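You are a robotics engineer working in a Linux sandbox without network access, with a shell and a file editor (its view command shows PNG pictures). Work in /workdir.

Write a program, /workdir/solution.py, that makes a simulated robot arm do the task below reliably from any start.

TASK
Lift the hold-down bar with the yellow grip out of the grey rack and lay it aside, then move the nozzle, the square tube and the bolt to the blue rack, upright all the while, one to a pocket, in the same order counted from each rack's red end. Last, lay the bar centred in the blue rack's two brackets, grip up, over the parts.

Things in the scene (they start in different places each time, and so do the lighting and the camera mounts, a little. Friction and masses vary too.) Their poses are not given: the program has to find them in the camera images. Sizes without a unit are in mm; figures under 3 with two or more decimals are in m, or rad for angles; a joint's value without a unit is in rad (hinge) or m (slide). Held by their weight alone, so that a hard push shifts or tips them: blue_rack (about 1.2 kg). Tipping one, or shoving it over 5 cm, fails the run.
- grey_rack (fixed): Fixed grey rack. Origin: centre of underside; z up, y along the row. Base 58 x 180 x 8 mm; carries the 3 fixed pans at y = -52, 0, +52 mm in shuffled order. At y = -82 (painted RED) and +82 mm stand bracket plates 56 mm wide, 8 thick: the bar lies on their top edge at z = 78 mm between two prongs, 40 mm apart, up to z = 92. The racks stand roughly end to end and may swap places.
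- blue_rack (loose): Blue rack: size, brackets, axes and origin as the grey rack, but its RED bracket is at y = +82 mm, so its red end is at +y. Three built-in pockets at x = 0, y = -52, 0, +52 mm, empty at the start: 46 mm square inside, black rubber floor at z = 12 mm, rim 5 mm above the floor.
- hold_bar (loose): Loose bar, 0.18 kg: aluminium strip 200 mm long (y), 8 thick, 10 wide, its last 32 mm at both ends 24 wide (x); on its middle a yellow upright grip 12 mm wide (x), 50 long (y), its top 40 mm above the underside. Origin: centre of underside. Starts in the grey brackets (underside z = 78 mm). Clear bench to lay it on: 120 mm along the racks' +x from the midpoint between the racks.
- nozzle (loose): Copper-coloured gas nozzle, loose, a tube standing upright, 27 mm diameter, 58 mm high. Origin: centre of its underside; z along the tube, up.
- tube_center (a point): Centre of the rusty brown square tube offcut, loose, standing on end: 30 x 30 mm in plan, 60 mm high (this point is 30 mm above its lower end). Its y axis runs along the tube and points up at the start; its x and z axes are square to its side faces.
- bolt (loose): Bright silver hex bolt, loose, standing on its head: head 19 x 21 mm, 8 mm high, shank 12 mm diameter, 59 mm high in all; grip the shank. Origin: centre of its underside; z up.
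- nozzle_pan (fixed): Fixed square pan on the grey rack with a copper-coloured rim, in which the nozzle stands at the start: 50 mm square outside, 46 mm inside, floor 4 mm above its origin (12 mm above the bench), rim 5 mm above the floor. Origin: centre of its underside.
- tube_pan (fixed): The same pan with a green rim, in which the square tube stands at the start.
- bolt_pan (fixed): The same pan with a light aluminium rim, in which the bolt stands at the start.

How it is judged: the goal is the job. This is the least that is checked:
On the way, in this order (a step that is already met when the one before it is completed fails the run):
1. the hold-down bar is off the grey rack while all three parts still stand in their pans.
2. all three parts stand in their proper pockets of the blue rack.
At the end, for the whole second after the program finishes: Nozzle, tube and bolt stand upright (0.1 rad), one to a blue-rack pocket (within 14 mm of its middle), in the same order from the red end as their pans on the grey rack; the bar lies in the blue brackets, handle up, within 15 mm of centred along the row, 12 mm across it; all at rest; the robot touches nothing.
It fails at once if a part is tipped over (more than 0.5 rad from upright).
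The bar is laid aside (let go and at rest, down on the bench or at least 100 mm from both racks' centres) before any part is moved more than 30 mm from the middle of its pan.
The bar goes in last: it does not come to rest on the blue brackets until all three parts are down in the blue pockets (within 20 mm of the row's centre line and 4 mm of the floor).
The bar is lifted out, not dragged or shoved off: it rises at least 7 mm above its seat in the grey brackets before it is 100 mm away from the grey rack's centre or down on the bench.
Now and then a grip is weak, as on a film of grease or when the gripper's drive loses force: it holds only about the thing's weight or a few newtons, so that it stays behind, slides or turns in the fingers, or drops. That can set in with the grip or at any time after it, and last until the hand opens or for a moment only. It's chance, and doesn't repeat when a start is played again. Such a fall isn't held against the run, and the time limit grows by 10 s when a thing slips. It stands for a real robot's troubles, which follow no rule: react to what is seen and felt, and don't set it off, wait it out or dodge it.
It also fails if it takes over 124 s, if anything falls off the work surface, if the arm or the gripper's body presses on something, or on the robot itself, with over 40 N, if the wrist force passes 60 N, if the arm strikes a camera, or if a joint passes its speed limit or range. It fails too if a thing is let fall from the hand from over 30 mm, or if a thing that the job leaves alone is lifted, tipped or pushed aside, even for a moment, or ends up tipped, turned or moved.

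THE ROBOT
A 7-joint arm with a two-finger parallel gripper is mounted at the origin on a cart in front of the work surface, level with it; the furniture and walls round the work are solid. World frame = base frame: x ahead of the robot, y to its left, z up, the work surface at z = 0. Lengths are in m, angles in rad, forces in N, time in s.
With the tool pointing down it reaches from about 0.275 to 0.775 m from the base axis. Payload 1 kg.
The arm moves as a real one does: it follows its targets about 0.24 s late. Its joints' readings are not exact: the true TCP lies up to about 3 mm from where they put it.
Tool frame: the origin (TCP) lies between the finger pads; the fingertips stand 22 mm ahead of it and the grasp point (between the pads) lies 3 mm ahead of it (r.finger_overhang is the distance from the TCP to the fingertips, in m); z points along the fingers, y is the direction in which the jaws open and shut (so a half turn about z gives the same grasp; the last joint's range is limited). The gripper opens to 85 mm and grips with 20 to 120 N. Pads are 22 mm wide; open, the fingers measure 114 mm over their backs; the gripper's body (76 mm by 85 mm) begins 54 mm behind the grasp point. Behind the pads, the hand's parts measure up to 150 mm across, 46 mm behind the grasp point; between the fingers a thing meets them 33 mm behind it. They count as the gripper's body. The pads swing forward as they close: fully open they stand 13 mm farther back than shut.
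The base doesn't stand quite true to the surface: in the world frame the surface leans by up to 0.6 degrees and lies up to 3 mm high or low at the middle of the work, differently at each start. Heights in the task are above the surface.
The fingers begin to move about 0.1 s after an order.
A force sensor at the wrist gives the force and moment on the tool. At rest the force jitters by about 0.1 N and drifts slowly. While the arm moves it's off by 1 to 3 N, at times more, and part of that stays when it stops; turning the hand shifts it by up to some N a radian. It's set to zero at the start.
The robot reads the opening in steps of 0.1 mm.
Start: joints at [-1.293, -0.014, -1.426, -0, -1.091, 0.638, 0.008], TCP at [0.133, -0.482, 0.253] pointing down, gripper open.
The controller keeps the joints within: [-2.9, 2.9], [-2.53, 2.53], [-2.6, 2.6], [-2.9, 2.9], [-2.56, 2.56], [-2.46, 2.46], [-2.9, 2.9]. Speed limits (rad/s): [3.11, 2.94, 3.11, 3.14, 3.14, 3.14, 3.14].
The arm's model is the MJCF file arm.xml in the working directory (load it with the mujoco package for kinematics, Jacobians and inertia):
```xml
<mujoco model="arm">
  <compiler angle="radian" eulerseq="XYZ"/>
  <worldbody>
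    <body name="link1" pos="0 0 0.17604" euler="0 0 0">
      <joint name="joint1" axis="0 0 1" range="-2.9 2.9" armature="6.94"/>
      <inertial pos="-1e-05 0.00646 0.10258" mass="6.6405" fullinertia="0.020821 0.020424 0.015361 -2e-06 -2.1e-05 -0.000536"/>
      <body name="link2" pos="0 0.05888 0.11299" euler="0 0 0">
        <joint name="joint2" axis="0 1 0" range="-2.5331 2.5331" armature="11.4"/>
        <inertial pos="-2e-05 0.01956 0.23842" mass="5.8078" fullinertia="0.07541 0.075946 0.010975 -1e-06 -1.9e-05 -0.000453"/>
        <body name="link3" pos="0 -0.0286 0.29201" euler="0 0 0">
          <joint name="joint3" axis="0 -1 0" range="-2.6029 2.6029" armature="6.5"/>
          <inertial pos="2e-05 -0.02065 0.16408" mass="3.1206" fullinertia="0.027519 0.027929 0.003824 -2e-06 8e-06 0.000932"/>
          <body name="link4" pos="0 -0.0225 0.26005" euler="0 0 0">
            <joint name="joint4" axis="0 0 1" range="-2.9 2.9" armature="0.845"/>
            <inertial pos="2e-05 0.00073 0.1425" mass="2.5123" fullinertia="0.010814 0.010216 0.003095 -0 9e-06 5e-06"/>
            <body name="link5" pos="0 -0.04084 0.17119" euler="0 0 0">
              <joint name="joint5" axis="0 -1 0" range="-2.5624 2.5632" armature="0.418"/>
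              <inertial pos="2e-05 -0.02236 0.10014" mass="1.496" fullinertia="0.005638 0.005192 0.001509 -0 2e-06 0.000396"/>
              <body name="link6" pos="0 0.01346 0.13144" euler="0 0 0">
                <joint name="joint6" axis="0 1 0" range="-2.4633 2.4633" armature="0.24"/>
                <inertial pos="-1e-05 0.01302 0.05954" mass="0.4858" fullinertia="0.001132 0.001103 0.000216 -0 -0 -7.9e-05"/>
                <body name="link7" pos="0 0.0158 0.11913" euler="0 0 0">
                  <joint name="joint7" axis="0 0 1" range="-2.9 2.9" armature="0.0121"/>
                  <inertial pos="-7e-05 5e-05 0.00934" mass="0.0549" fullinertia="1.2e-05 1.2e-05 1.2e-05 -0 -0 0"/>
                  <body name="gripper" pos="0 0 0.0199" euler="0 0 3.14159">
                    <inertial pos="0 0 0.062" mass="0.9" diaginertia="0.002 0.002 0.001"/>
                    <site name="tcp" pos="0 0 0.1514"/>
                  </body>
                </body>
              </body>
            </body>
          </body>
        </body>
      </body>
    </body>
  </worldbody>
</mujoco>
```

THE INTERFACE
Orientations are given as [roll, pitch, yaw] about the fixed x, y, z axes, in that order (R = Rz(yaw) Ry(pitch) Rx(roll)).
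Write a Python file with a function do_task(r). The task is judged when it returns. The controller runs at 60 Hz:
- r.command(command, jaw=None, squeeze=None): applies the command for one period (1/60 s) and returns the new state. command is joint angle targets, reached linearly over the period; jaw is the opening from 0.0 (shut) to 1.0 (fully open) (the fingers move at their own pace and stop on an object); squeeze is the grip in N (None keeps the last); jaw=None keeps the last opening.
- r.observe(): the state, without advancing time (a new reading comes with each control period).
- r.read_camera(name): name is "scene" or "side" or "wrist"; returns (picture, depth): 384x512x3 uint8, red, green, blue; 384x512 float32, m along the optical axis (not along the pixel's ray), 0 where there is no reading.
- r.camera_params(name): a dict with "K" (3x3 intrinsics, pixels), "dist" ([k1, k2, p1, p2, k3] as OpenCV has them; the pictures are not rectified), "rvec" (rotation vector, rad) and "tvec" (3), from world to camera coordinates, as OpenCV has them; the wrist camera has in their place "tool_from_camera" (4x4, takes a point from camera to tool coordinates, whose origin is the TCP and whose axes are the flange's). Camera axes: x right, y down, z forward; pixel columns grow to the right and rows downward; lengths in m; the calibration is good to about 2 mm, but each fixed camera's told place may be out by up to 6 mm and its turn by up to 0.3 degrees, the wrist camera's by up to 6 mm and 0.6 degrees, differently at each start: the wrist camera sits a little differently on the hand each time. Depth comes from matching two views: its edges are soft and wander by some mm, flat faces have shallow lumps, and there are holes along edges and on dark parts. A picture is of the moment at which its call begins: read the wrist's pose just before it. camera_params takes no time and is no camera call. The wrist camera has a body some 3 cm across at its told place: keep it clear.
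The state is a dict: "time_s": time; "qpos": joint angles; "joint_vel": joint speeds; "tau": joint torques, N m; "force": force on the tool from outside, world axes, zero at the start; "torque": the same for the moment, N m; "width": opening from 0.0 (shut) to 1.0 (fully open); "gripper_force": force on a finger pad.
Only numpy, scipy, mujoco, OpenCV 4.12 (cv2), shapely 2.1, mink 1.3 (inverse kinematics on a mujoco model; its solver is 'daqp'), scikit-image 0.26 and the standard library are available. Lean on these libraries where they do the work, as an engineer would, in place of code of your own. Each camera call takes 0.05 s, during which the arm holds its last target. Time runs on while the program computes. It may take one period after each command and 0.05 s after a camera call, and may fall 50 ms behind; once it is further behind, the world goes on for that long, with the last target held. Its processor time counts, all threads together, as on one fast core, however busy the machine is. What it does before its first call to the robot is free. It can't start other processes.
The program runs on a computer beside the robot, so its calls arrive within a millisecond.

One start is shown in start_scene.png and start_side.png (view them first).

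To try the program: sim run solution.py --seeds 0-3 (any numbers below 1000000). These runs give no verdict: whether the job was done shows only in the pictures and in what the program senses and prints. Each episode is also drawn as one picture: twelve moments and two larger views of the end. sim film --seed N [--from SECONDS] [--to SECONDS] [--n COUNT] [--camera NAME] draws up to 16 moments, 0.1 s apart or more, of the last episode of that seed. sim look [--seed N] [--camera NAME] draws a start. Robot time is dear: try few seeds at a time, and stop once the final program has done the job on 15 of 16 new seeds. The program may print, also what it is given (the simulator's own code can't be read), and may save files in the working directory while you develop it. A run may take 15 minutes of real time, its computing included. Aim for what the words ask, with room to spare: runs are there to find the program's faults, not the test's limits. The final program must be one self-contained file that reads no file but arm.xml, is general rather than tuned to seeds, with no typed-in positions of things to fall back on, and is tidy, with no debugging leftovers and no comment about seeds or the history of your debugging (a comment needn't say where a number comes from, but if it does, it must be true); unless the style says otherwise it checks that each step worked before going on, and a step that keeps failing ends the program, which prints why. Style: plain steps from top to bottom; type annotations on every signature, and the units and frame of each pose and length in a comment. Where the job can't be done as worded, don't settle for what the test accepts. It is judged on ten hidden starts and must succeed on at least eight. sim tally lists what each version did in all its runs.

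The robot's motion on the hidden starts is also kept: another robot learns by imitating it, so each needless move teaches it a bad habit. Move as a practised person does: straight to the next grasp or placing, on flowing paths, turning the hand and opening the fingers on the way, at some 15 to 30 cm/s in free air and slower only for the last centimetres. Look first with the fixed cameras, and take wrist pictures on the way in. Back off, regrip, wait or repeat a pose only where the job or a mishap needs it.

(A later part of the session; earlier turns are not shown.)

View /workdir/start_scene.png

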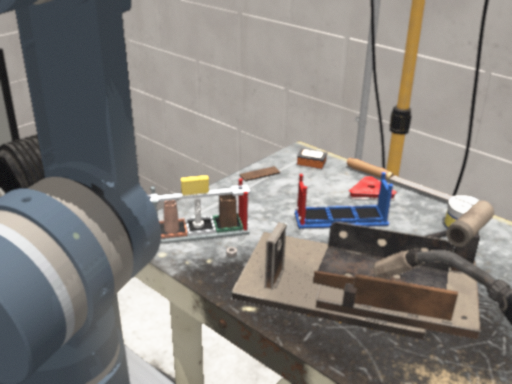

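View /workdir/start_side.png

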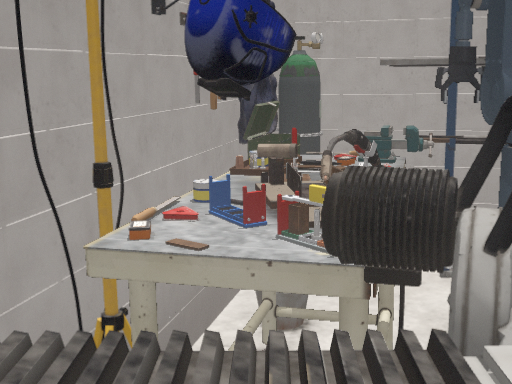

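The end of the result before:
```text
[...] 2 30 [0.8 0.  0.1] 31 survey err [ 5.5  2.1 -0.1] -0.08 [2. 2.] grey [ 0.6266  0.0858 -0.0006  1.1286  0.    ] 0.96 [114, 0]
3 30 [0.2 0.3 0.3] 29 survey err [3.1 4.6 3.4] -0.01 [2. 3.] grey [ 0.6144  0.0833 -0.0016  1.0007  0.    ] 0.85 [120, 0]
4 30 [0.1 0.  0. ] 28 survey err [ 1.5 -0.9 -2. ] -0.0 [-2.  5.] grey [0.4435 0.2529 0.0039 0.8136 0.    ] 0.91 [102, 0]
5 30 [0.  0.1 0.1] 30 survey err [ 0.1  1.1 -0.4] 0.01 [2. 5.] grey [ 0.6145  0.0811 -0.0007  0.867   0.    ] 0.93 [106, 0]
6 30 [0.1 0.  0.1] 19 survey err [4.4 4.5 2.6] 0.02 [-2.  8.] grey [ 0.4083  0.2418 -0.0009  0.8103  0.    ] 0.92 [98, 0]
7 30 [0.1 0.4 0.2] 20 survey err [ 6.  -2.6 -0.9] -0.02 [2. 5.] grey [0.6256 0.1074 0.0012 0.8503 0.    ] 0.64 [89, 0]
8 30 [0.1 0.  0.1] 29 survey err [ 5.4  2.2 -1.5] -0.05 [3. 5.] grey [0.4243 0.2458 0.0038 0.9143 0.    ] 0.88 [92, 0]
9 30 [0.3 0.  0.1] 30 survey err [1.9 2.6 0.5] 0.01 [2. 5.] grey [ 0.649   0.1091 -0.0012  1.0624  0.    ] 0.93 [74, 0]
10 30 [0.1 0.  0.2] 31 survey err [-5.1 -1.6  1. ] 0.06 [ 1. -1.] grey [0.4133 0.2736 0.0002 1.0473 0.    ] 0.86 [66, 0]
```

```bash
cd /workdir; sed -i 's/else 0.0) if share > 0.5 else None/else 0.0) if share > 0.4 else None/' solution.py; cat > dev/fault.py <<'E'
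import sys, json, numpy as np
sys.path.insert(0,'/workdir/dev')
import rec
class F(rec.R):
    def __init__(s,r):
        super().__init__(r); s.plan={int(k):v for k,v in json.load(open('dev/fault.json')).items()}; s.n=-1; s.held=None; s.t=0; s.hide=False
    def mask(s,st):
        if s.hide: st=dict(st,gripper_force=30.,width=s.held[1])
        return st
    def observe(s): return s.mask(s.r.observe())
    def command(s,q,jaw=None,squeeze=None):
        if jaw>0: s.held=None
        j=jaw; s.hide=False
        if s.held and s.n in s.plan:
            a,d=s.plan[s.n]; u=s.t-s.held[0]
            if a<u<a+d: j=s.held[1]+.03
            s.hide=a<u<a+d+.14
        st=super().command(q,j,squeeze); s.t=st['time_s']
        if jaw==0 and s.held is None and st['gripper_force']>25: s.n+=1; s.held=(s.t,st['width']); print('   [grip',s.n,s.plan.get(s.n),']')
        return s.mask(st)
rec.R=F
do_task=rec.do_task
E
echo '{"0":[0.1,0.5],"2":[0.1,0.3],"4":[0.1,0.6],"6":[2.05,0.3],"8":[1.0,0.3]}' > dev/fault.json; sim run dev/fault.py --seeds 10
```

```text
seed 10: ran (47.08 s, 0.06 s of it while the program computed)
  peaks (forces smoothed over 0.04 s; joint_speed as a share of its limit): {'wrist_N': 13.65, 'joint_speed': 0.29}
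  printed:
    calib [-5.3 -2.9  2. ]
    survey [0.446 0.235 0.103] [0.639 0.077 0.    1.087 0.   ] 0.84 414 1850
    bar [0.4488 0.2319 0.0815 0.8228 0.    ] 0.99 0.047
    grey [0.4471 0.2386 0.0035 0.8134 0.    ] 0.63 [78, 0]
       [grip 0 [0.1, 0.5] ]
    grip bar 4.5 11.5 32
    hold [  1.3 -32.5] -0.002 0.96
    Trouble with the bar: it slipped out of the fingers.
    bar [0.4521 0.2344 0.0804 0.8254 0.    ] 0.98 0.047
    bar [0.4513 0.2341 0.0807 0.8307 0.    ] 1.0 0.048
       [grip 1 None ]
    grip bar 8.3 11.5 32
    hold [  2.3 -31. ] 0.001 0.98
    hold [  2.3 -31. ] 0.002 0.98
    put bar 10.9 [ 0.1 -0.1 -1. ]
    bar [0.6148 0.2544 0.0014 0.9545 0.    ] 1.0 0.048
    part bolt [-3.1 -0.3 -1.4] 0.0 0.95 76 4.4
       [grip 2 [0.1, 0.3] ]
    grip bolt 13.6 11.0 32
    hold [ -2.2 -63.9] -0.012 1.0
    The grip on the bolt does not hold; putting it back to grip it anew.
    hold [ -2.1 -63.9] -0.012 1.0
    put bolt 15.5 [ 0.1 -0.1 -0.5]
    part bolt [0.8 1.  0.1] 0.0 0.99 200 3.7
       [grip 3 None ]
    grip bolt 17.0 11.0 31
    hold [ -0.7 -45.4] -0.001 1.0
    blue [0.6371 0.0707 0.0011 1.0776 0.    ] 0.96 1683 [-0.01   0.084]
    hold [ -0.8 -45.4] -0.005 1.0
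    put bolt 19.7 [ 0.1 -0.1 -0.9]
    part bolt [ 0.3 -0.1 -0.2] 0.0 1.0 251 3.9
    part nozzle [-2.6  3.4 -2.3] 0.0 0.99 194 10.8
       [grip 4 [0.1, 0.6] ]
    grip nozzle 22.5 25.0 31
    hold [ -0.2 -71. ] 0.002 1.0
    The grip on the nozzle does not hold; putting it back to grip it anew.
    hold [ -0.2 -83.9] -0.006 0.99
    Trouble with the nozzle: it slipped out of the fingers.
    part nozzle [-0.5  1.4  0.3] 0.0 1.0 86 10.2
    part nozzle [0.2 0.1 0.2] 0.0 0.99 97 10.4
       [grip 5 None ]
    grip nozzle 26.5 25.1 31
    hold [  1.5 -43.8] 0.033 1.0
    blue [0.6376 0.071  0.0007 1.0815 0.    ] 0.95 1908 [-0.063  0.08 ]
    hold [  0.7 -44. ] 0.002 1.0
    put nozzle 29.6 [ 0.2 -0.  -1.3]
    part nozzle [ 0.1 -0.  -0.9] 0.0 1.0 535 10.5
    part tube [-3.6  0.5 -1.6] 0.04 0.95 341 16.0
       [grip 6 [2.05, 0.3] ]
    grip tube 32.8 29.5 32
    The grip on the tube does not hold; putting it back to grip it anew.
    hold [ -0. -43.] -0.005 0.98
    put tube 34.8 [-0.   0.1 -4.9]
    part tube [-0.5  0.6  0.6] 0.02 1.0 1073 15.0
       [grip 7 None ]
    grip tube 36.3 29.5 33
    hold [ -0.5 -41.7] 0.004 0.99
    blue [0.636  0.0717 0.0003 1.0817 0.    ] 0.94 1301 [-0.09   0.054]
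    hold [ -0.2 -42.6] 0.003 1.0
    put tube 39.7 [ 0.1 -0.2 -0.7]
    part tube [ 0.8 -0.3 -0.9] -0.0 0.98 978 15.5
    bar [0.6155 0.2552 0.0019 0.9521 0.    ] 0.99 0.046
       [grip 8 [1.0, 0.3] ]
    grip bar 42.7 11.5 31
    hold [  2.8 -31.7] 0.003 0.99
    blue [0.6375 0.0705 0.0002 1.0805 0.    ] 0.97 2438 [-0.078  0.082]
    Trouble with the bar: it slipped out of the fingers.
    blue [0.6379 0.0706 0.0007 1.0775 0.    ] 0.96 1695 [-0.084  0.083]
    Stopped: the bar got away and is nowhere to be seen upright.
    saved 11
seed 10 drawn, picture: /workdir/pics/film_16_10.png
1 run
```

```bash
cd /workdir; python dev/shots.py 11 41 50; python dev/tr.py 11 32.6 34 3
```

View /workdir/pics/film_16_10.png

View /workdir/dev/a.png

```text
32.62 cz58.0 [406.8 272.3  59.9] [-0.3 -0.6  0.0] [ 1.0 -0.3  1.6] w47.8 g0 j0
32.67 cz58.0 [406.9 272.4  59.6] [-0.2 -0.4  0.1] [ 0.3 -0.7  1.5] w40.4 g0 j0
32.72 cz58.0 [406.9 272.5  59.4] [-0.1 -0.2 -0.1] [1.1 0.4 0.5] w32.9 g0 j0
32.77 cz58.0 [406.9 272.5  59.3] [-1.4 -1.2 10.9] [-13.7  26.4   0.4] w29.5 g32 j0
32.82 cz58.0 [406.9 272.4  59.3] [-1.4 -1.1  8.8] [-13.7  27.0   1.7] w29.5 g32 j0
32.87 cz58.3 [406.9 272.4  59.2] [-1.5 -0.9  9.5] [-12.5  27.1   0.7] w29.5 g32 j0
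32.92 cz59.9 [406.9 272.4  59.2] [-0.4 -0.4  3.2] [-4.5  3.9  2.3] w29.5 g31 j0
32.97 cz63.4 [406.9 272.4  59.2] [-0.6 -0.9  3.4] [-7.9  8.4  0.7] w29.5 g31 j0
33.02 cz69.3 [406.9 272.4  59.1] [-0.2 -0.4  0.8] [-4.7  3.9  1.5] w29.7 g13 j0
33.07 cz77.6 [406.9 272.4  59.2] [-0.2 -0.4  0.3] [-3.4  3.0  1.0] w29.7 g12 j0
33.17 cz77.5 [405.3 271.4  59.8] [-0.0 -0.2 -1.6] [ 7.1 -6.6  1.5] w29.7 g11 j0
33.22 cz76.8 [403.6 270.3  62.1] [-0.7 -0.3 -1.7] [2.1 0.2 1.3] w29.7 g11 j0
33.27 cz75.2 [403.7 270.3  65.6] [-0.7 -0.5 -1.1] [-8.2  8.8  0.6] w29.7 g9 j0
33.32 cz72.7 [404.7 271.0  69.2] [-0.6 -0.2 -0.4] [-8.5  7.3  3.1] w29.7 g8 j0
33.37 cz69.5 [405.8 271.7  71.9] [-0.5 -0.4  0.0] [-6.1  6.3  1.4] w29.7 g7 j0
33.42 cz66.3 [406.6 272.2  73.1] [-0.2 -0.4 -0.6] [-2.9  2.3  1.1] w29.6 g11 j0
33.47 cz63.6 [406.6 272.2  73.1] [-0.4 -0.5 -0.2] [-1.1  1.6  0.4] w29.6 g11 j0
33.52 cz61.8 [406.6 272.2  73.1] [-0.2 -0.3  0.5] [-1.1  0.9  1.2] w29.6 g12 j0
33.57 cz60.8 [406.7 272.3  73.1] [-1.3 -1.3  0.7] [-22.7  25.7   1.4] w29.6 g12 j0
33.62 cz60.3 [407.3 272.7  72.4] [-1.2 -1.7  2.0] [-28.8  28.4   1.4] w29.6 g12 j0
33.67 cz60.0 [408.0 273.2  70.7] [-0.8 -1.6  1.9] [-29.1  26.3   0.9] w29.6 g13 j0
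33.72 cz59.5 [407.9 273.2  68.3] [-0.3 -0.7  1.4] [-8.8  9.2  1.4] w29.6 g14 j0
33.77 cz58.9 [407.9 273.1  65.8] [0.6 0.2 1.6] [ 9.6 -7.5  2.1] w29.6 g15 j0
33.82 cz58.3 [407.8 273.1  63.9] [1.3 0.8 1.4] [ 26.4 -24.0   0.7] w29.6 g16 j0
33.87 cz57.7 [407.8 273.0  62.5] [1.6 0.7 1.3] [ 27.4 -24.4   0.4] w29.7 g14 j0
33.92 cz57.1 [407.5 272.8  61.4] [1.3 0.7 1.2] [ 25.4 -22.7   1.5] w29.7 g12 j0
33.97 cz56.5 [407.2 272.6  60.4] [1.0 0.9 1.5] [ 25.0 -20.2   2.0] w29.7 g12 j0
```

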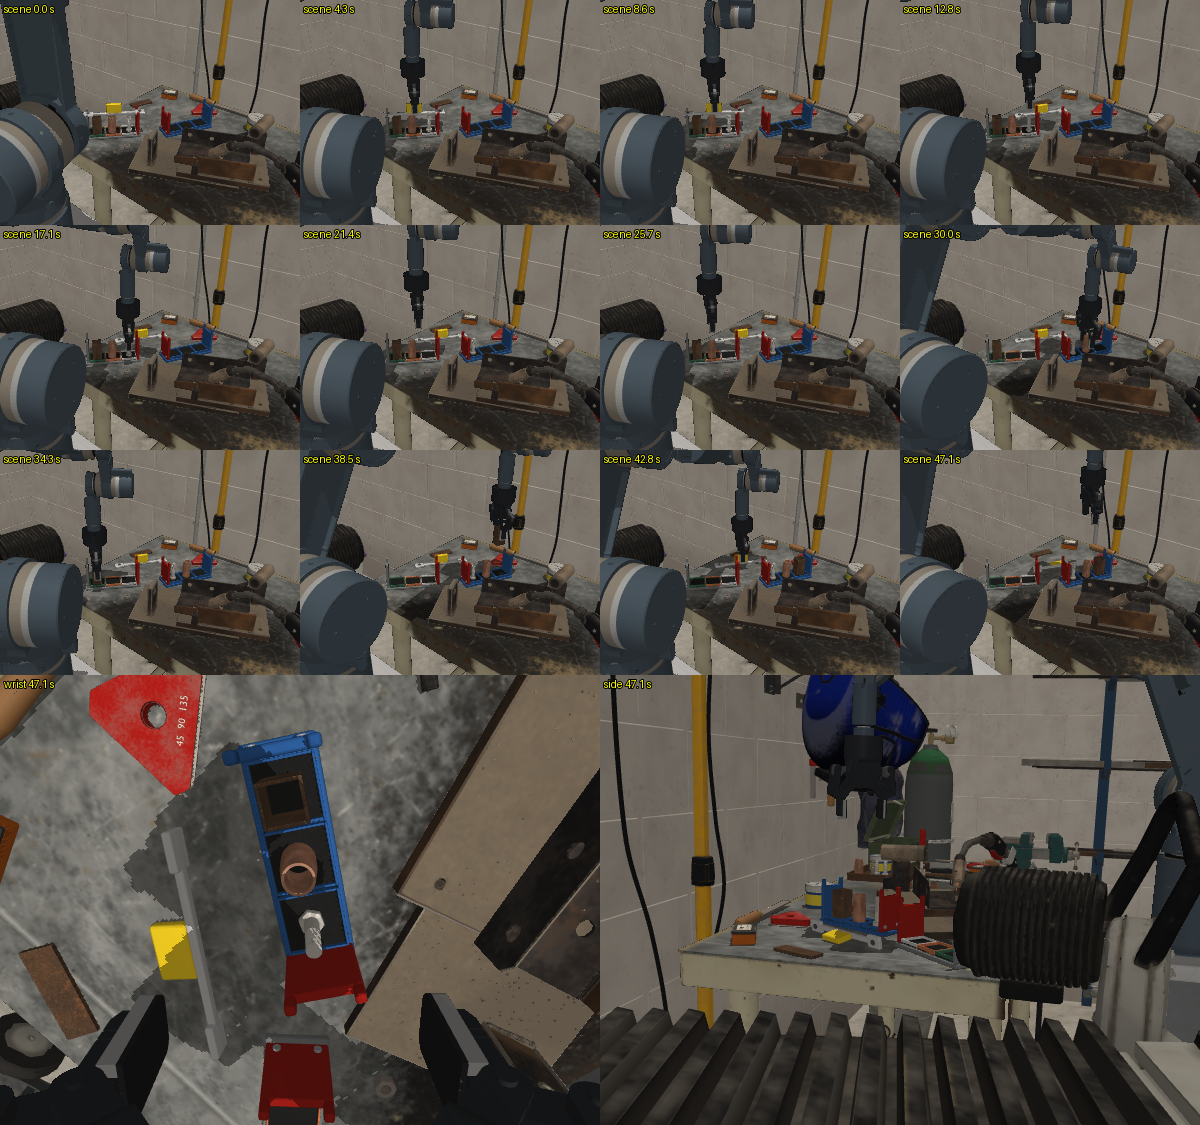

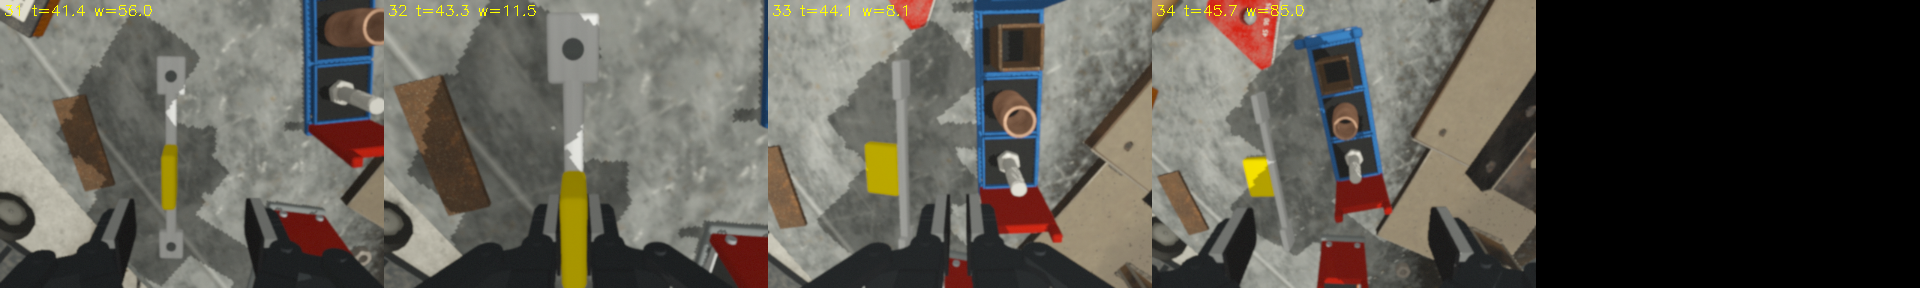

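```bash
cd /workdir; python - <<'E'
import pickle,numpy as np
for n in range(2,11):
    L=pickle.load(open(f'dev/r{n}.pkl','rb'))['log'];g=np.array([l[2]['gripper_force'] for l in L]);j=np.array([l[1] for l in L])
    on=np.array([j[i]==0 and (g[max(0,i-8):i]>25).any() for i in range(len(g))]);print(n,np.sort(g[on])[:12].round())
E
PYTHONPATH=dev python - <<'E'
from ed import *
rep("< 0.4 * SQUEEZE","< 0.65 * SQUEEZE")
rep('''            self.arm.stop()
            raise Mishap("it slipped''','''            self.arm.stop()
            self.arm.goal[Z] = max(self.arm.goal[Z], self.arm.pose()[Z])  # no further down on to the fallen thing
            raise Mishap("it slipped''')
rep('''    pose = make_pose(*top.mean(axis=0), top_z - BAR.height, np.arctan2(along[Y], along[X]) - np.pi / 2)
''','''    yaw = near[YAW] + wrap(np.arctan2(along[Y], along[X]) - np.pi / 2 - near[YAW], np.pi)
    pose = make_pose(*top.mean(axis=0), top_z - BAR.height, yaw)
''')
rep('''def find_grey_rack(''','''def find_thing(view: View, near: Array, kinds: list[Kind]) -> tuple[Kind, Array] | None:
    """Which of those things is upright near that world pose, and its own world pose."""
    if BAR not in kinds:
        return find_part(view, near, kinds)
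    pose = find_bar(view, near)
    return None if pose is None else (BAR, pose)


def find_grey_rack(''')
between('''        view = self.eyes.wrist()
        if BAR in kinds:''','''        if found:
            found[1][YAW]''','''        view = self.eyes.wrist().within(near, 0.06, 0.125, 0.003, 0.08)
        found = find_thing(self.without_brackets(view), near, kinds)
''')
rep('''            pose = find_bar(view, near) if kind is BAR else (find_part(view, near, [kind]) or (kind, None))[1]
            if pose is not None:
                yield pose
''','''            found = find_thing(view, near, [kind])
            if found:
                yield found[1]
''')
rep('''abs(miss[Z]) < 0.005:
''','''abs(miss[Z]) < 0.005:
                print(f"The {kind.name} is seen {np.hypot(miss[X], miss[Y]) * 1000:.0f} mm from the middle of its place.")
''')
rep('''            kind, part = cell.approach(left, cell.standing.pop(0))
            cell.standing.append(cell.move(kind, part, cell.in_blue_rack(-y, FLOOR_Z)))
''','''            pan = cell.standing.pop(0)  # world pose of the middle of its floor
            kind, part = cell.approach(left, pan)  # world pose
            part = cell.move(kind, part, cell.in_blue_rack(-y, FLOOR_Z))
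            cell.standing.append(part)
''')
save()
E
cp solution.py dev/solution_dbg.py; sed -i '/# DBG$/d' solution.py; sed -i 's/^import solution$/import solution/' dev/rec.py; awk 'length>120{print FILENAME": "FNR": "length}' solution.py; cat solution.py
```

```text
2 [29. 29. 29. 29. 29. 29. 29. 29. 29. 29. 29. 29.]
3 [28. 28. 28. 28. 28. 28. 28. 28. 28. 28. 28. 28.]
4 [30. 30. 30. 30. 30. 30. 30. 30. 30. 30. 30. 30.]
5 [29. 29. 30. 30. 30. 30. 30. 30. 30. 30. 30. 30.]
6 [27. 27. 27. 27. 27. 27. 27. 27. 27. 27. 27. 27.]
7 [30. 30. 30. 30. 30. 30. 30. 30. 30. 30. 30. 30.]
8 [ 5.  5.  5.  5.  5.  5. 11. 24. 30. 30. 30. 30.]
9 [ 3.  3.  3.  3.  3.  4.  9. 15. 30. 30. 30. 30.]
10 [ 2.  2.  2.  2.  2.  2. 11. 24. 29. 29. 29. 29.]
solution.py: 6: 121
solution.py: 83: 122
solution.py: 101: 126
solution.py: 102: 124
solution.py: 282: 125
solution.py: 397: 121
solution.py: 507: 121
solution.py: 562: 125
solution.py: 569: 125
solution.py: 668: 121
solution.py: 696: 121
solution.py: 762: 122
"""Move three parts from the grey rack to the blue rack and lay the hold-down bar over them.

Lengths are in m, angles in rad, times in s and forces in N, unless a comment says otherwise.
A pose is [x, y, z, yaw, tilt], turned by Rz(yaw) Rx(tilt); it is in the world frame unless a comment says otherwise.
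A thing's own frame has its origin at the centre of its underside, z up.
The hand frame has its origin at the TCP, x along the jaws' travel and z towards the wrist; the camera is on its -y side.
"""
from __future__ import annotations

from dataclasses import dataclass
from typing import Any, Callable, Iterator

import cv2
import mink
import mujoco
import numpy as np
from scipy.optimize import least_squares
from scipy.spatial import cKDTree

Array = np.ndarray
Shape = Callable[[Array], Array]  # N x 3 points in a thing's own frame -> signed distances from its surface (m)
X, Y, Z, YAW, TILT = range(5)

# In a rack's frame (m).
PAN_Y = (-0.052, 0.0, 0.052)  # counted from the red end; the matching blue pockets have the opposite sign
FLOOR_Z, SEAT_Z, PRONG_Z, BRACKET_Y = 0.012, 0.078, 0.092, 0.082
BAR_ASIDE_X = 0.120  # clear bench, from the midpoint between the racks

# In the hand frame (m).
JAW_SPAN = 0.085
PAD_SIDE_Y = -0.011  # the pads' side that faces the camera
OPEN_PAD_BACK_Z = 0.029
FINGERTIP_Z = -0.022
TOOL_AXES = np.array([[0.0, -1, 0], [-1, 0, 0], [0, 0, -1]])  # the tool frame's axes as columns

PERIOD = 1 / 60  # s
LAG = 0.24  # s, by which the arm trails its targets
SPEED = 0.29  # m/s, the most in free air
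HEADROOM, LEAST_HEADROOM = 0.028, 0.012  # m over the prongs, in mid-flight and on the way in
PLAY = 0.026  # m, by which the jaws open wider than a thing
OVERVIEW_Z = 0.20  # m, world height of the TCP from which the wrist camera sees a whole rack
SQUEEZE = 30.0  # N
TOUCH, BUMP = 3.0, 15.0  # N on the wrist
MOST_SKEW = 0.25  # rad; turned further from the planned grip, the fingers could meet a bracket or a neighbour
TRIES = 4


class Failure(Exception):
    """The job cannot go on; the message says why."""


class Mishap(Exception):
    """One try at moving a thing went wrong; the message says how."""


# ---------------------------------------------------------------- shapes and poses

def boxes(*rows: tuple[float, ...]) -> Shape:
    """A union of boxes, each (centre x, y, z, size x, y, z) in mm in the thing's own frame."""
    table = np.array(rows) / 1000

    def distance(points: Array) -> Array:
        x, y, z = (np.abs(points[:, k, None] - table[:, k]) - table[:, 3 + k] / 2 for k in range(3))
        outside = np.sqrt(np.maximum(x, 0) ** 2 + np.maximum(y, 0) ** 2 + np.maximum(z, 0) ** 2)
        return (outside + np.minimum(np.maximum(np.maximum(x, y), z), 0)).min(axis=1)
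    return distance


def rings(*rows: tuple[float, ...]) -> Shape:
    """A union of rings about z, each (inner radius, outer radius, bottom, top) in mm in the thing's own frame."""
    section = boxes(*[((r0 + r1) / 2, 0, (z0 + z1) / 2, r1 - r0, 100, z1 - z0) for r0, r1, z0, z1 in rows])
    return lambda p: section(np.column_stack([np.hypot(p[:, X], p[:, Y]), np.zeros(len(p)), p[:, Z]]))


def bracket(y: float) -> list[tuple[float, ...]]:
    """The boxes of the bracket that stands at y (mm, rack frame)."""
    return [(0, y, 43, 56, 8, 70), (-24, y, 85, 8, 8, 14), (24, y, 85, 8, 8, 14)]


BRACKETS = boxes(*bracket(-82), *bracket(82))
BLUE_BODY = boxes((0, 0, 6, 58, 180, 12), *bracket(-82))
BLUE_PAINT = boxes((-26, 0, 4, 6, 180, 8), (26, 0, 4, 6, 180, 8), (0, -83, 4, 58, 14, 8), (0, 83, 4, 58, 14, 8),
                   (-24, 0, 8.5, 2, 154, 17), (24, 0, 8.5, 2, 154, 17), (0, -26, 8.5, 50, 6, 17), (0, 26, 8.5, 50, 6, 17),
                   (0, -76, 8.5, 50, 2, 17), (0, 76, 8.5, 50, 2, 17), *bracket(-82), *bracket(82))


@dataclass(frozen=True)
class Kind:
    """A thing to be handled; lengths in m in its own frame."""
    name: str
    shape: Shape
    height: float
    width: float  # between the pads
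    length: float  # along y
    grip_z: float  # where the TCP goes
    top_radius: float = 0.0  # root mean square, of a part's top face


BAR = Kind("bar", boxes((0, 0, 4, 10, 200, 8), (0, -84, 4, 24, 32, 8), (0, 84, 4, 24, 32, 8), (0, 0, 24, 12, 50, 32)),
           0.040, 0.012, 0.200, 0.029)
NOZZLE = Kind("nozzle", rings((11, 13, 0, 36), (10.4, 12.3, 36, 47), (9.7, 11.5, 47, 58)), 0.058, 0.026, 0.027, 0.044, 0.0105)
TUBE = Kind("tube", boxes((-14, 0, 30, 0, 28, 60), (14, 0, 30, 0, 28, 60), (0, -14, 30, 28, 0, 60), (0, 14, 30, 28, 0, 60)),
            0.060, 0.030, 0.030, 0.044, 0.0155)
BOLT = Kind("bolt", rings((-10, 10, 0, 8), (-6, 6, 0, 59)), 0.059, 0.012, 0.021, 0.044, 0.004)


def wrap(angle: float, period: float = 2 * np.pi) -> float:
    """The angle nearest zero that equals `angle` up to whole periods (rad)."""
    return (angle + period / 2) % period - period / 2


def make_pose(x: float = 0.0, y: float = 0.0, z: float = 0.0, yaw: float = 0.0, tilt: float = 0.0) -> Array:
    """A pose, or a change of pose (m, rad)."""
    return np.array([x, y, z, yaw, tilt])


def axes(pose: Array) -> Array:
    """The rotation matrix of a pose."""
    (cy, ct), (sy, st) = np.cos(pose[YAW:]), np.sin(pose[YAW:])
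    return np.array([[cy, -sy * ct, sy * st], [sy, cy * ct, -cy * st], [0, st, ct]])


def local(pose: Array, points: Array) -> Array:
    """Points (m) from the frame that `pose` is given in, taken into the frame of `pose`."""
    return (points - pose[:3]) @ axes(pose)


def offset(pose: Array, x: float = 0.0, y: float = 0.0, z: float = 0.0, yaw: float = 0.0) -> Array:
    """The pose shifted by x, y, z (m) along its own axes and turned by yaw (rad)."""
    return pose + make_pose(*axes(pose) @ [x, y, z], yaw)


def thin(points: Array, count: int) -> Array:
    """At most `count` of the points, evenly picked."""
    return points[::len(points) // count + 1]


def fit(shape: Shape, points: Array, guesses: list[Array], free: tuple[int, ...], eye: Array | None = None,
        slack: float = 0.001) -> tuple[Array, float]:
    """The pose that lays the shape on the points, and the share of them that lie within 2 * slack (m) of it.

    The best of the guesses is refined, a little and in its `free` coordinates only. Given the camera's place `eye` (m),
    faces that are hidden from it cannot explain a point. Points, poses and `eye` are all in one frame.
    """
    def misfit(pose: Array, points: Array) -> Array:
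        distance = shape(local(pose, points))
        if eye is None:
            return distance
        before = points + 0.008 * (eye - points) / np.linalg.norm(eye - points, axis=1, keepdims=True)
        return np.abs(distance) - 2 * np.minimum(shape(local(pose, before)), 0)

    few, many = thin(points, 120), thin(points, 350)
    guess = min(guesses, key=lambda pose: np.minimum(np.abs(misfit(pose, few)), 6 * slack).sum())
    unit = np.diag([3 * slack] * 3 + [0.05] * 2)[list(free)]
    result = least_squares(lambda step: np.append(misfit(guess + step @ unit, many), 0.2 * slack * step),
                           np.zeros(len(free)), bounds=(-5, 5), loss="soft_l1", f_scale=slack,
                           ftol=1e-3, gtol=None, max_nfev=12)
    return guess + result.x @ unit, float(np.mean(np.abs(result.fun[:len(many)]) < 2 * slack))


# ---------------------------------------------------------------- motion

@dataclass
class Stroke:
    """One smooth change of the hand's target pose. Strokes that overlap in time add up to a flowing path."""
    start: float  # s on the arm's clock
    duration: float  # s
    change: Array  # of the world pose

    @property
    def end(self) -> float:
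        """When the stroke is over (s on the arm's clock)."""
        return self.start + self.duration

    def share(self, time: float) -> float:
        """How much of the stroke is done at `time` (s on the arm's clock), from 0 to 1."""
        ramp = min(0.45, self.duration / 2)

        def run_up(t: float) -> float:
            if t <= 0:
                return 0.0
            return t - ramp / 2 if t >= ramp else (t - ramp / np.pi * np.sin(np.pi * t / ramp)) / 2
        return (run_up(time - self.start) - run_up(time - self.end + ramp)) / (self.duration - ramp)


class Arm:
    """Drives the hand along strokes and works the jaws."""

    def __init__(self, robot: Any) -> None:
        model = mujoco.MjModel.from_xml_path("arm.xml")
        self.robot = robot
        self.planned, self.measured = mink.Configuration(model), mink.Configuration(model)
        self.reach = mink.FrameTask("tcp", "site", position_cost=1.0, orientation_cost=0.3)
        self.posture = mink.PostureTask(model, cost=2e-3)
        self.limits = [mink.ConfigurationLimit(model),
                       mink.VelocityLimit(model, {model.joint(j).name: 2.0 for j in range(model.njnt)})]
        self.state = robot.observe()
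        self.planned.update(self.state["qpos"])
        self.posture.set_target(self.state["qpos"])
        self.goal = self.pose()  # the hand's world pose once the strokes are over
        self.strokes: list[Stroke] = []
        self.clock = 0.0  # s of commanded motion
        self.opening = JAW_SPAN  # m, as ordered

    def frame(self) -> Array:
        """The 4 x 4 transform from the hand frame to the world frame, as the joints read now."""
        self.measured.update(self.state["qpos"])
        frame = self.measured.get_transform_frame_to_world("tcp", "site").as_matrix()
        frame[:3, :3] = frame[:3, :3] @ TOOL_AXES.T
        return frame

    def pose(self) -> Array:
        """The hand's world pose, as the joints read now."""
        frame = self.frame()
        return make_pose(*frame[:3, 3], np.arctan2(frame[1, 0], frame[0, 0]), np.arctan2(frame[2, 1], frame[2, 2]))

    def gap(self) -> float:
        """The distance between the pads (m)."""
        return self.state["width"] * JAW_SPAN

    def bumped(self) -> bool:
        """Whether the wrist feels more than a thing's weight and the sensor's errors."""
        return bool(np.linalg.norm(self.state["force"]) > BUMP)

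    def target(self, time: float) -> Array:
        """The hand's planned world pose at `time` (s on the arm's clock)."""
        return self.goal - sum((1 - stroke.share(time)) * stroke.change for stroke in self.strokes)

    def end(self) -> float:
        """When the last stroke is over (s on the arm's clock)."""
        return max([stroke.end for stroke in self.strokes], default=self.clock)

    def time_above(self, z: float) -> float:
        """When the planned path first lies above world height z (m), in s on the arm's clock."""
        return next((t for t in np.arange(self.clock, self.end(), PERIOD) if self.target(t)[Z] >= z), self.end())

    def add(self, change: Array, start: float = 0.0, duration: float | None = None) -> Stroke:
        """Plan a change of the world pose, from `start` (s on the arm's clock) or now, by default at free-air pace."""
        length = max(np.linalg.norm(change[:3]), 0.25 * np.linalg.norm(change[YAW:]))
        stroke = Stroke(max(start, self.clock), duration or length / SPEED + 0.45, change)
        self.strokes.append(stroke)
        self.goal = self.goal + change
        return stroke

    def to_height(self, z: float, start: float = 0.0, duration: float | None = None) -> Stroke:
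        """Plan to go up or down to world height z (m)."""
        return self.add(make_pose(z=z - self.goal[Z]), start, duration)

    def to_above(self, pose: Array, start: float = 0.0) -> Stroke:
        """Plan to go sideways and turn until the hand is plumb with that world pose."""
        return self.add((pose - self.goal) * [1, 1, 0, 1, 1], start)

    def sink_after(self, across: Stroke, z: float) -> None:
        """Plan to round off the end of a sideways stroke by coming down to world height z (m)."""
        down = self.to_height(z)
        down.start = max(self.clock, across.end + 0.2 - down.duration)

    def aim(self, pose: Array) -> Stroke:
        """Plan to come down on that world pose of the hand, correcting the place and the turn first; the way down."""
        sideways = self.to_above(pose)
        sideways.duration -= 0.1
        return self.to_height(pose[Z], sideways.end - 0.42)

    def stop(self) -> None:
        """Drop the strokes; the arm runs out to the present target."""
        self.goal, self.strokes = self.target(self.clock), []

    def stop_at_contact(self) -> None:
        """Drop the strokes and call the arm back to where it is now, so that it presses no further."""
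        self.stop()
        self.goal[:3] = self.pose()[:3]

    def run(self, until: float, watch: Callable[[], bool] = lambda: False) -> bool:
        """Follow the strokes until that time (s on the arm's clock); True if `watch` came true and cut it short."""
        while self.clock < until:
            self.clock += PERIOD
            self.strokes = [stroke for stroke in self.strokes if stroke.end > self.clock]
            target = self.target(self.clock)
            self.reach.set_target(mink.SE3.from_rotation_and_translation(
                mink.SO3.from_matrix(axes(target) @ TOOL_AXES), target[:3]))
            for _ in range(2):
                speed = mink.solve_ik(self.planned, [self.reach, self.posture], PERIOD / 2, "daqp", 1e-6, limits=self.limits)
                self.planned.integrate_inplace(speed, PERIOD / 2)
            self.state = self.robot.command(self.planned.q, jaw=self.opening / JAW_SPAN, squeeze=SQUEEZE)
            if watch():
                return True
        return False


# ---------------------------------------------------------------- seeing

@dataclass
class View:
    """A coloured point cloud."""
    points: Array  # N x 3, m, world frame
    hsv: Array  # N x 3, OpenCV's hue, saturation and value
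    eye: Array  # the camera's place, m, world frame
    hand: Array  # the hand's world pose when the picture was taken

    def only(self, keep: Array) -> View:
        """The points for which `keep` is true."""
        return View(self.points[keep], self.hsv[keep], self.eye, self.hand)

    def within(self, pose: Array, x: float, y: float, low: float, high: float) -> View:
        """What lies within +-x, +-y and between the heights low and high (m) in the frame of `pose`."""
        p = local(pose, self.points)
< truncated lines 328-519 >
...e there, as best known
    update: Callable[[View], bool]  # takes in a picture from the way in; whether the pose is now known well enough
    tolerance: float  # m, in plan


def room_to_grip(view: View, kind: Kind, pose: Array) -> bool:
    """Whether the view leaves room for the open fingers and their links round a thing at that world pose."""
    x, y, z = local(offset(pose, z=kind.grip_z), view.points).T  # m, hand frame
    inner = (kind.width + PLAY) / 2
    fingers = (np.abs(x) > inner - 0.004) & (np.abs(x) < inner + 0.018) & (np.abs(y) < 0.014) & (z > FINGERTIP_Z - 0.002)
    links = (np.abs(x) < 0.075) & (np.abs(y) < 0.022) & (z > 0.040)
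    return np.sum((fingers | links) & (z < 0.08)) < 8


class Cell:
    """The robot and what it knows of the bench."""

    def __init__(self, robot: Any) -> None:
        self.arm = Arm(robot)
        self.eyes = Eyes(robot, self.arm)
        self.eyes.calibrate()
        bar, self.blue = survey(self.eyes)  # world poses
        self.blue_measured = False  # by the wrist camera
        self.grey = offset(bar, z=-SEAT_Z)  # world pose; which end is red is not known yet
        outward = np.arctan2(bar[Y], bar[X]) + np.pi / 2  # world yaw of the hand with its camera away from the base
        self.heading = outward + wrap(bar[YAW] - outward, np.pi)  # world yaw of the hand with its jaws across the row
        self.heading = self.arm.goal[YAW] + wrap(self.heading - self.arm.goal[YAW])
        self.standing: list[Array] = []  # world poses of the parts that are not being moved

    # Knowledge of the bench.

    def prong_top(self) -> float:
        """The world height (m) of the racks' highest points."""
        return max(self.grey[Z], self.blue[Z]) + PRONG_Z

    def update_blue(self, view: View) -> bool:
        """Correct the blue rack's pose if the picture shows it; whether the wrist camera has measured it by now."""
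        seen = find_blue_rack(view, self.blue)
        if seen is not None:
            self.blue, self.blue_measured = seen, True
        return self.blue_measured

    def without_brackets(self, view: View) -> View:
        """The view without the points on either rack's brackets."""
        return view.only(np.minimum(*(BRACKETS(local(rack, view.points)) for rack in (self.grey, self.blue))) > 0.004)

    def in_blue_rack(self, y: float, z: float) -> Place:
        """The place at y and z (m) on the centre line of the blue rack, in its frame."""
        return Place(lambda: offset(self.blue, y=y, z=z), self.update_blue, tolerance=0.009)

    def clear_bench(self) -> Place:
        """The place beside the racks where the bar is laid aside."""
        middle = make_pose(*(self.grey + self.blue)[:2] / 2, self.grey[Z],
                           self.grey[YAW] + wrap(self.blue[YAW] - self.grey[YAW], np.pi) / 2)
        spot = offset(middle, x=BAR_ASIDE_X)  # world pose

        def update(view: View) -> bool:
            bench = view.within(spot, 0.04, 0.10, -0.008, 0.008).points
            if len(bench) > 100:
                spot[Z] = np.median(bench[:, Z])
            return len(bench) > 100
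        return Place(spot.copy, update, tolerance=0.025)

    def hand_for(self, pose: Array, hold: Array) -> Array:
        """The hand's world pose that puts a thing at the world pose `pose`; `hold` is the thing's pose in the hand frame."""
        yaw = self.heading + wrap(pose[YAW] - self.heading, np.pi)
        return offset(make_pose(*pose[:3], yaw, -hold[TILT]), *-hold[:3])

    # Finding things.

    def fly(self, over: Array, z: float) -> None:
        """Take the empty hand over the racks until it is nearly above that world pose, coming down to world height z (m)."""
        arm = self.arm
        across = arm.to_above(self.hand_for(over, make_pose()), arm.time_above(self.prong_top() - FINGERTIP_Z) - 0.1)
        arm.sink_after(across, z)
        if arm.run(across.end - 0.1, arm.bumped):
            arm.stop_at_contact()
            raise Failure("the empty hand struck something on its way")

    def find(self, kinds: list[Kind], near: Array) -> tuple[Kind, Array] | None:
        """Take a picture; which of those things it shows near that world pose, and the world pose to grip it by."""
        view = self.eyes.wrist().within(near, 0.06, 0.125, 0.003, 0.08)
        found = find_thing(self.without_brackets(view), near, kinds)
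        if found:
            found[1][YAW] = np.clip(found[1][YAW], near[YAW] - MOST_SKEW, near[YAW] + MOST_SKEW)
        return found

    def approach_racks(self) -> Array:
        """Fly to the grey rack and measure it on the way in; the bar's world pose."""
        self.fly(self.grey, OVERVIEW_Z)
        for _ in range(TRIES):
            view = self.eyes.wrist()
            bar = find_bar(view, offset(self.grey, z=SEAT_Z))
            grey = None if bar is None else find_grey_rack(view, bar)
            if grey is not None:
                self.grey = grey
                return bar
            self.arm.run(self.arm.clock + 0.2)
        raise Failure("the wrist camera does not show the bar in the grey rack")

    def approach(self, kinds: list[Kind], near: Array) -> tuple[Kind, Array]:
        """Fly to one of those things near that world pose and measure it on the way in; its kind and world pose."""
        self.fly(near, max(self.prong_top(), near[Z] + kinds[0].height + 0.02) + LEAST_HEADROOM - FINGERTIP_Z)
        for _ in range(TRIES):
            found = self.find(kinds, near)
            if found:
                return found
            self.arm.run(self.arm.clock + 0.15)
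        raise Failure(f"no upright {' or '.join(kind.name for kind in kinds)} is where it should be")

    def candidates(self, view: View, kind: Kind) -> Iterator[Array]:
        """The world poses at which the view shows something like that thing, upright."""
        bench = make_pose(*view.hand[:2], self.grey[Z], self.heading)
        if kind is BAR:
            tops = view.within(bench, 0.2, 0.25, 0.03, 0.14).coloured("yellow")
        else:
            view = self.without_brackets(view.within(bench, 0.15, 0.2, 0.015, 0.10))
            tops = view.within(bench, 0.15, 0.2, 0.052, 0.080).points
            for other in self.standing:
                tops = tops[np.linalg.norm(tops[:, :2] - other[:2], axis=1) > 0.027]
        while len(tops) >= 15:
            cluster = densest(tops, 0.035)
            near = make_pose(*cluster[:, :2].mean(axis=0), np.percentile(cluster[:, Z], 90) - kind.height, self.heading)
            found = find_thing(view, near, [kind])
            if found:
                yield found[1]
            tops = tops[np.linalg.norm(tops[:, :2] - near[:2], axis=1) > 0.035]

    def search(self, kind: Kind) -> Array:
        """Look from above for a thing that got away and fly to it; the world pose to grip it by."""
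        arm = self.arm
        arm.to_above(self.hand_for(make_pose(*arm.goal[:3], self.heading), make_pose()),
                     arm.to_height(OVERVIEW_Z + 0.03).end - 0.4)
        arm.opening = JAW_SPAN
        arm.run(arm.end() + LAG)
        view = self.eyes.wrist()
        self.update_blue(view)
        turns = {BAR: [0.0], TUBE: [0.0, np.pi / 2]}.get(kind, [0.0, 0.5, -0.5, 1.0, -1.0, 1.5])  # rad
        for pose in self.candidates(view, kind):
            for turn in turns:
                if room_to_grip(view, kind, offset(pose, yaw=turn)):
                    return self.approach([kind], offset(pose, yaw=turn))[1]
            raise Failure(f"the {kind.name} got away and stands where the fingers have no room")
        raise Failure(f"the {kind.name} got away and is nowhere to be seen upright")

    # Moving things.

    def lost(self, kind: Kind) -> bool:
        """Whether the jaws have closed past the thing's width."""
        return self.arm.gap() < kind.width - 0.007

    def weak(self) -> bool:
        """Whether the pads press far less than ordered."""
        return self.arm.state["gripper_force"] < 0.65 * SQUEEZE

    def grip(self, kind: Kind, pose: Array) -> None:
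        """Come down on the thing at that world pose and close the jaws on it."""
        arm = self.arm
        arm.opening = kind.width + PLAY
        arm.aim(self.hand_for(pose, make_pose(z=-kind.grip_z)))
        if arm.run(arm.end() + LAG - 0.12, arm.bumped):
            arm.stop_at_contact()
            raise Mishap("the fingers struck something on the way down")
        arm.opening = 0.0
        arm.run(arm.clock + 0.6, lambda: not self.weak())
        arm.run(arm.clock + 2 * PERIOD)
        if abs(arm.gap() - kind.width) > 0.005:
            raise Mishap(f"the jaws stopped {arm.gap() * 1000:.0f} mm apart")

    def lift(self, kind: Kind, pose: Array, to: Array) -> bool:
        """Lift the thing from its world pose and set off for the world pose `to`; False if the grip does not hold it."""
        arm = self.arm
        if self.weak():
            return False
        clear_z = max(self.prong_top(), pose[Z] + 0.035) + kind.grip_z  # m, world height of the TCP
        arm.to_height(clear_z + HEADROOM)
        across = arm.to_above(self.hand_for(to, make_pose()), arm.time_above(clear_z) - 0.12)
        arm.sink_after(across, self.prong_top() + kind.grip_z + LEAST_HEADROOM)
        if arm.run(across.start + 0.12, lambda: self.weak() or self.lost(kind)):
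            return False
        hold = find_hold(self.eyes.wrist(), kind)
        return hold is not None and hold[Z] > -kind.grip_z - 0.008 and abs(hold[TILT]) < 0.1

    def mind_load(self, kind: Kind) -> bool:
        """Give up the try if the thing is gone from the jaws; whether the wrist felt a bump."""
        if self.lost(kind):
            self.arm.stop()
            self.arm.goal[Z] = max(self.arm.goal[Z], self.arm.pose()[Z])  # no further down on to the fallen thing
            raise Mishap("it slipped out of the fingers")
        return self.arm.bumped()

    def carry(self, kind: Kind) -> None:
        """Follow the planned path until the hand is nearly above its goal."""
        if self.arm.run(self.arm.end() - 0.38, lambda: self.mind_load(kind)):
            self.arm.stop_at_contact()
            raise Failure(f"the {kind.name} struck something on its way")

    def lower(self, kind: Kind, hand: Array) -> bool:
        """Bring the hand to that world pose, the last bit slowly, until the thing touches; False if it touches early."""
        arm = self.arm
        down = arm.aim(hand + make_pose(z=min(0.004, arm.goal[Z] - hand[Z])))
        creep = arm.to_height(hand[Z] - 0.005, down.end - 0.25, 1.2)
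        if not arm.run(down.end, lambda: self.mind_load(kind)):
            hanging = arm.state["force"][Z]
            arm.run(creep.end + LAG, lambda: self.mind_load(kind) or arm.state["force"][Z] > hanging + TOUCH)
        arm.stop_at_contact()
        return arm.goal[Z] < hand[Z] + 0.004

    def set_down(self, kind: Kind, place: Place) -> None:
        """See the place and how the thing sits in the hand, and lower it there."""
        arm = self.arm
        for _ in range(TRIES):
            view = self.eyes.wrist()
            if place.update(view):
                hold = find_hold(view, kind)  # hand frame
                if hold is None:
                    hold = make_pose(z=-kind.grip_z)
                if abs(hold[TILT]) < 0.06:
                    hold[TILT] = 0.0
                if self.lower(kind, self.hand_for(place.pose(), hold)):
                    return
                arm.to_height(arm.goal[Z] + 0.015)
            arm.run(arm.end() + LAG)
        raise Failure(f"the {kind.name} cannot be set down: its place is not seen or is blocked")

    def let_go(self, kind: Kind, withdraw: bool) -> None:
        """Open the jaws and, if asked, start to draw the hand up."""
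        arm = self.arm
        arm.opening = kind.width + PLAY
        arm.run(arm.clock + 0.08)
        if withdraw:
            arm.to_height(max(self.prong_top() + HEADROOM - FINGERTIP_Z, arm.goal[Z] + 0.06))
        arm.run(arm.clock + 0.4)

    def put_back(self, kind: Kind, pose: Array) -> None:
        """Break off a lift and leave the thing at the world pose it came from, the open jaws round it."""
        self.arm.stop()
        if self.arm.goal[Z] < pose[Z] + kind.grip_z + 0.015:
            self.arm.stop_at_contact()
        else:
            self.set_down(kind, Place(pose.copy, lambda view: True, tolerance=0.0))
        self.let_go(kind, withdraw=False)

    def move(self, kind: Kind, pose: Array, place: Place) -> Array:
        """Move the thing below the hand from its world pose to the place; its world pose as seen there."""
        for _ in range(TRIES):
            try:
                self.grip(kind, pose)
                if self.lift(kind, pose, place.pose()):
                    self.carry(kind)
                    self.set_down(kind, place)
                    self.let_go(kind, withdraw=True)
                    pose = place.pose()
                else:
                    print(f"The grip on the {kind.name} does not hold; putting it back to grip it anew.")
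                    self.put_back(kind, pose)
                found = self.find([kind], pose)
            except Mishap as what:
                print(f"Trouble with the {kind.name}: {what}.")
                self.let_go(kind, withdraw=True)
                found = None
            pose = found[1] if found else self.search(kind)
            miss = local(place.pose(), pose[:3])
            if max(abs(miss[X]), abs(miss[Y])) < place.tolerance and abs(miss[Z]) < 0.005:
                print(f"The {kind.name} is seen {np.hypot(miss[X], miss[Y]) * 1000:.0f} mm from the middle of its place.")
                return pose
        raise Failure(f"the {kind.name} is not in its place after {TRIES} tries")


def do_task(r: Any) -> None:
    """Do the job; a step that keeps failing ends it with a message."""
    try:
        # 1. Find the racks, lift the bar out of the grey one and lay it aside.
        cell = Cell(r)
        bar = cell.approach_racks()  # world pose
        bar = cell.move(BAR, bar, cell.clear_bench())

        # 2. Move the parts, from the red end on, each to the pocket as far from the blue rack's red end.
        left = [NOZZLE, TUBE, BOLT]
        cell.standing = [offset(cell.grey, y=y, z=FLOOR_Z) for y in PAN_Y]
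        for y in PAN_Y:
            pan = cell.standing.pop(0)  # world pose of the middle of its floor
            kind, part = cell.approach(left, pan)  # world pose
            part = cell.move(kind, part, cell.in_blue_rack(-y, FLOOR_Z))
            cell.standing.append(part)
            left.remove(kind)

        # 3. Lay the bar in the blue brackets and come to rest above it.
        _, bar = cell.approach([BAR], bar)
        cell.move(BAR, bar, cell.in_blue_rack(0.0, SEAT_Z))
        cell.arm.run(cell.arm.end() + LAG)
        print("Done: the three parts and the bar were each seen in their place in the blue rack.")
    except Failure as why:
        print(f"Stopped: {why}.")
```

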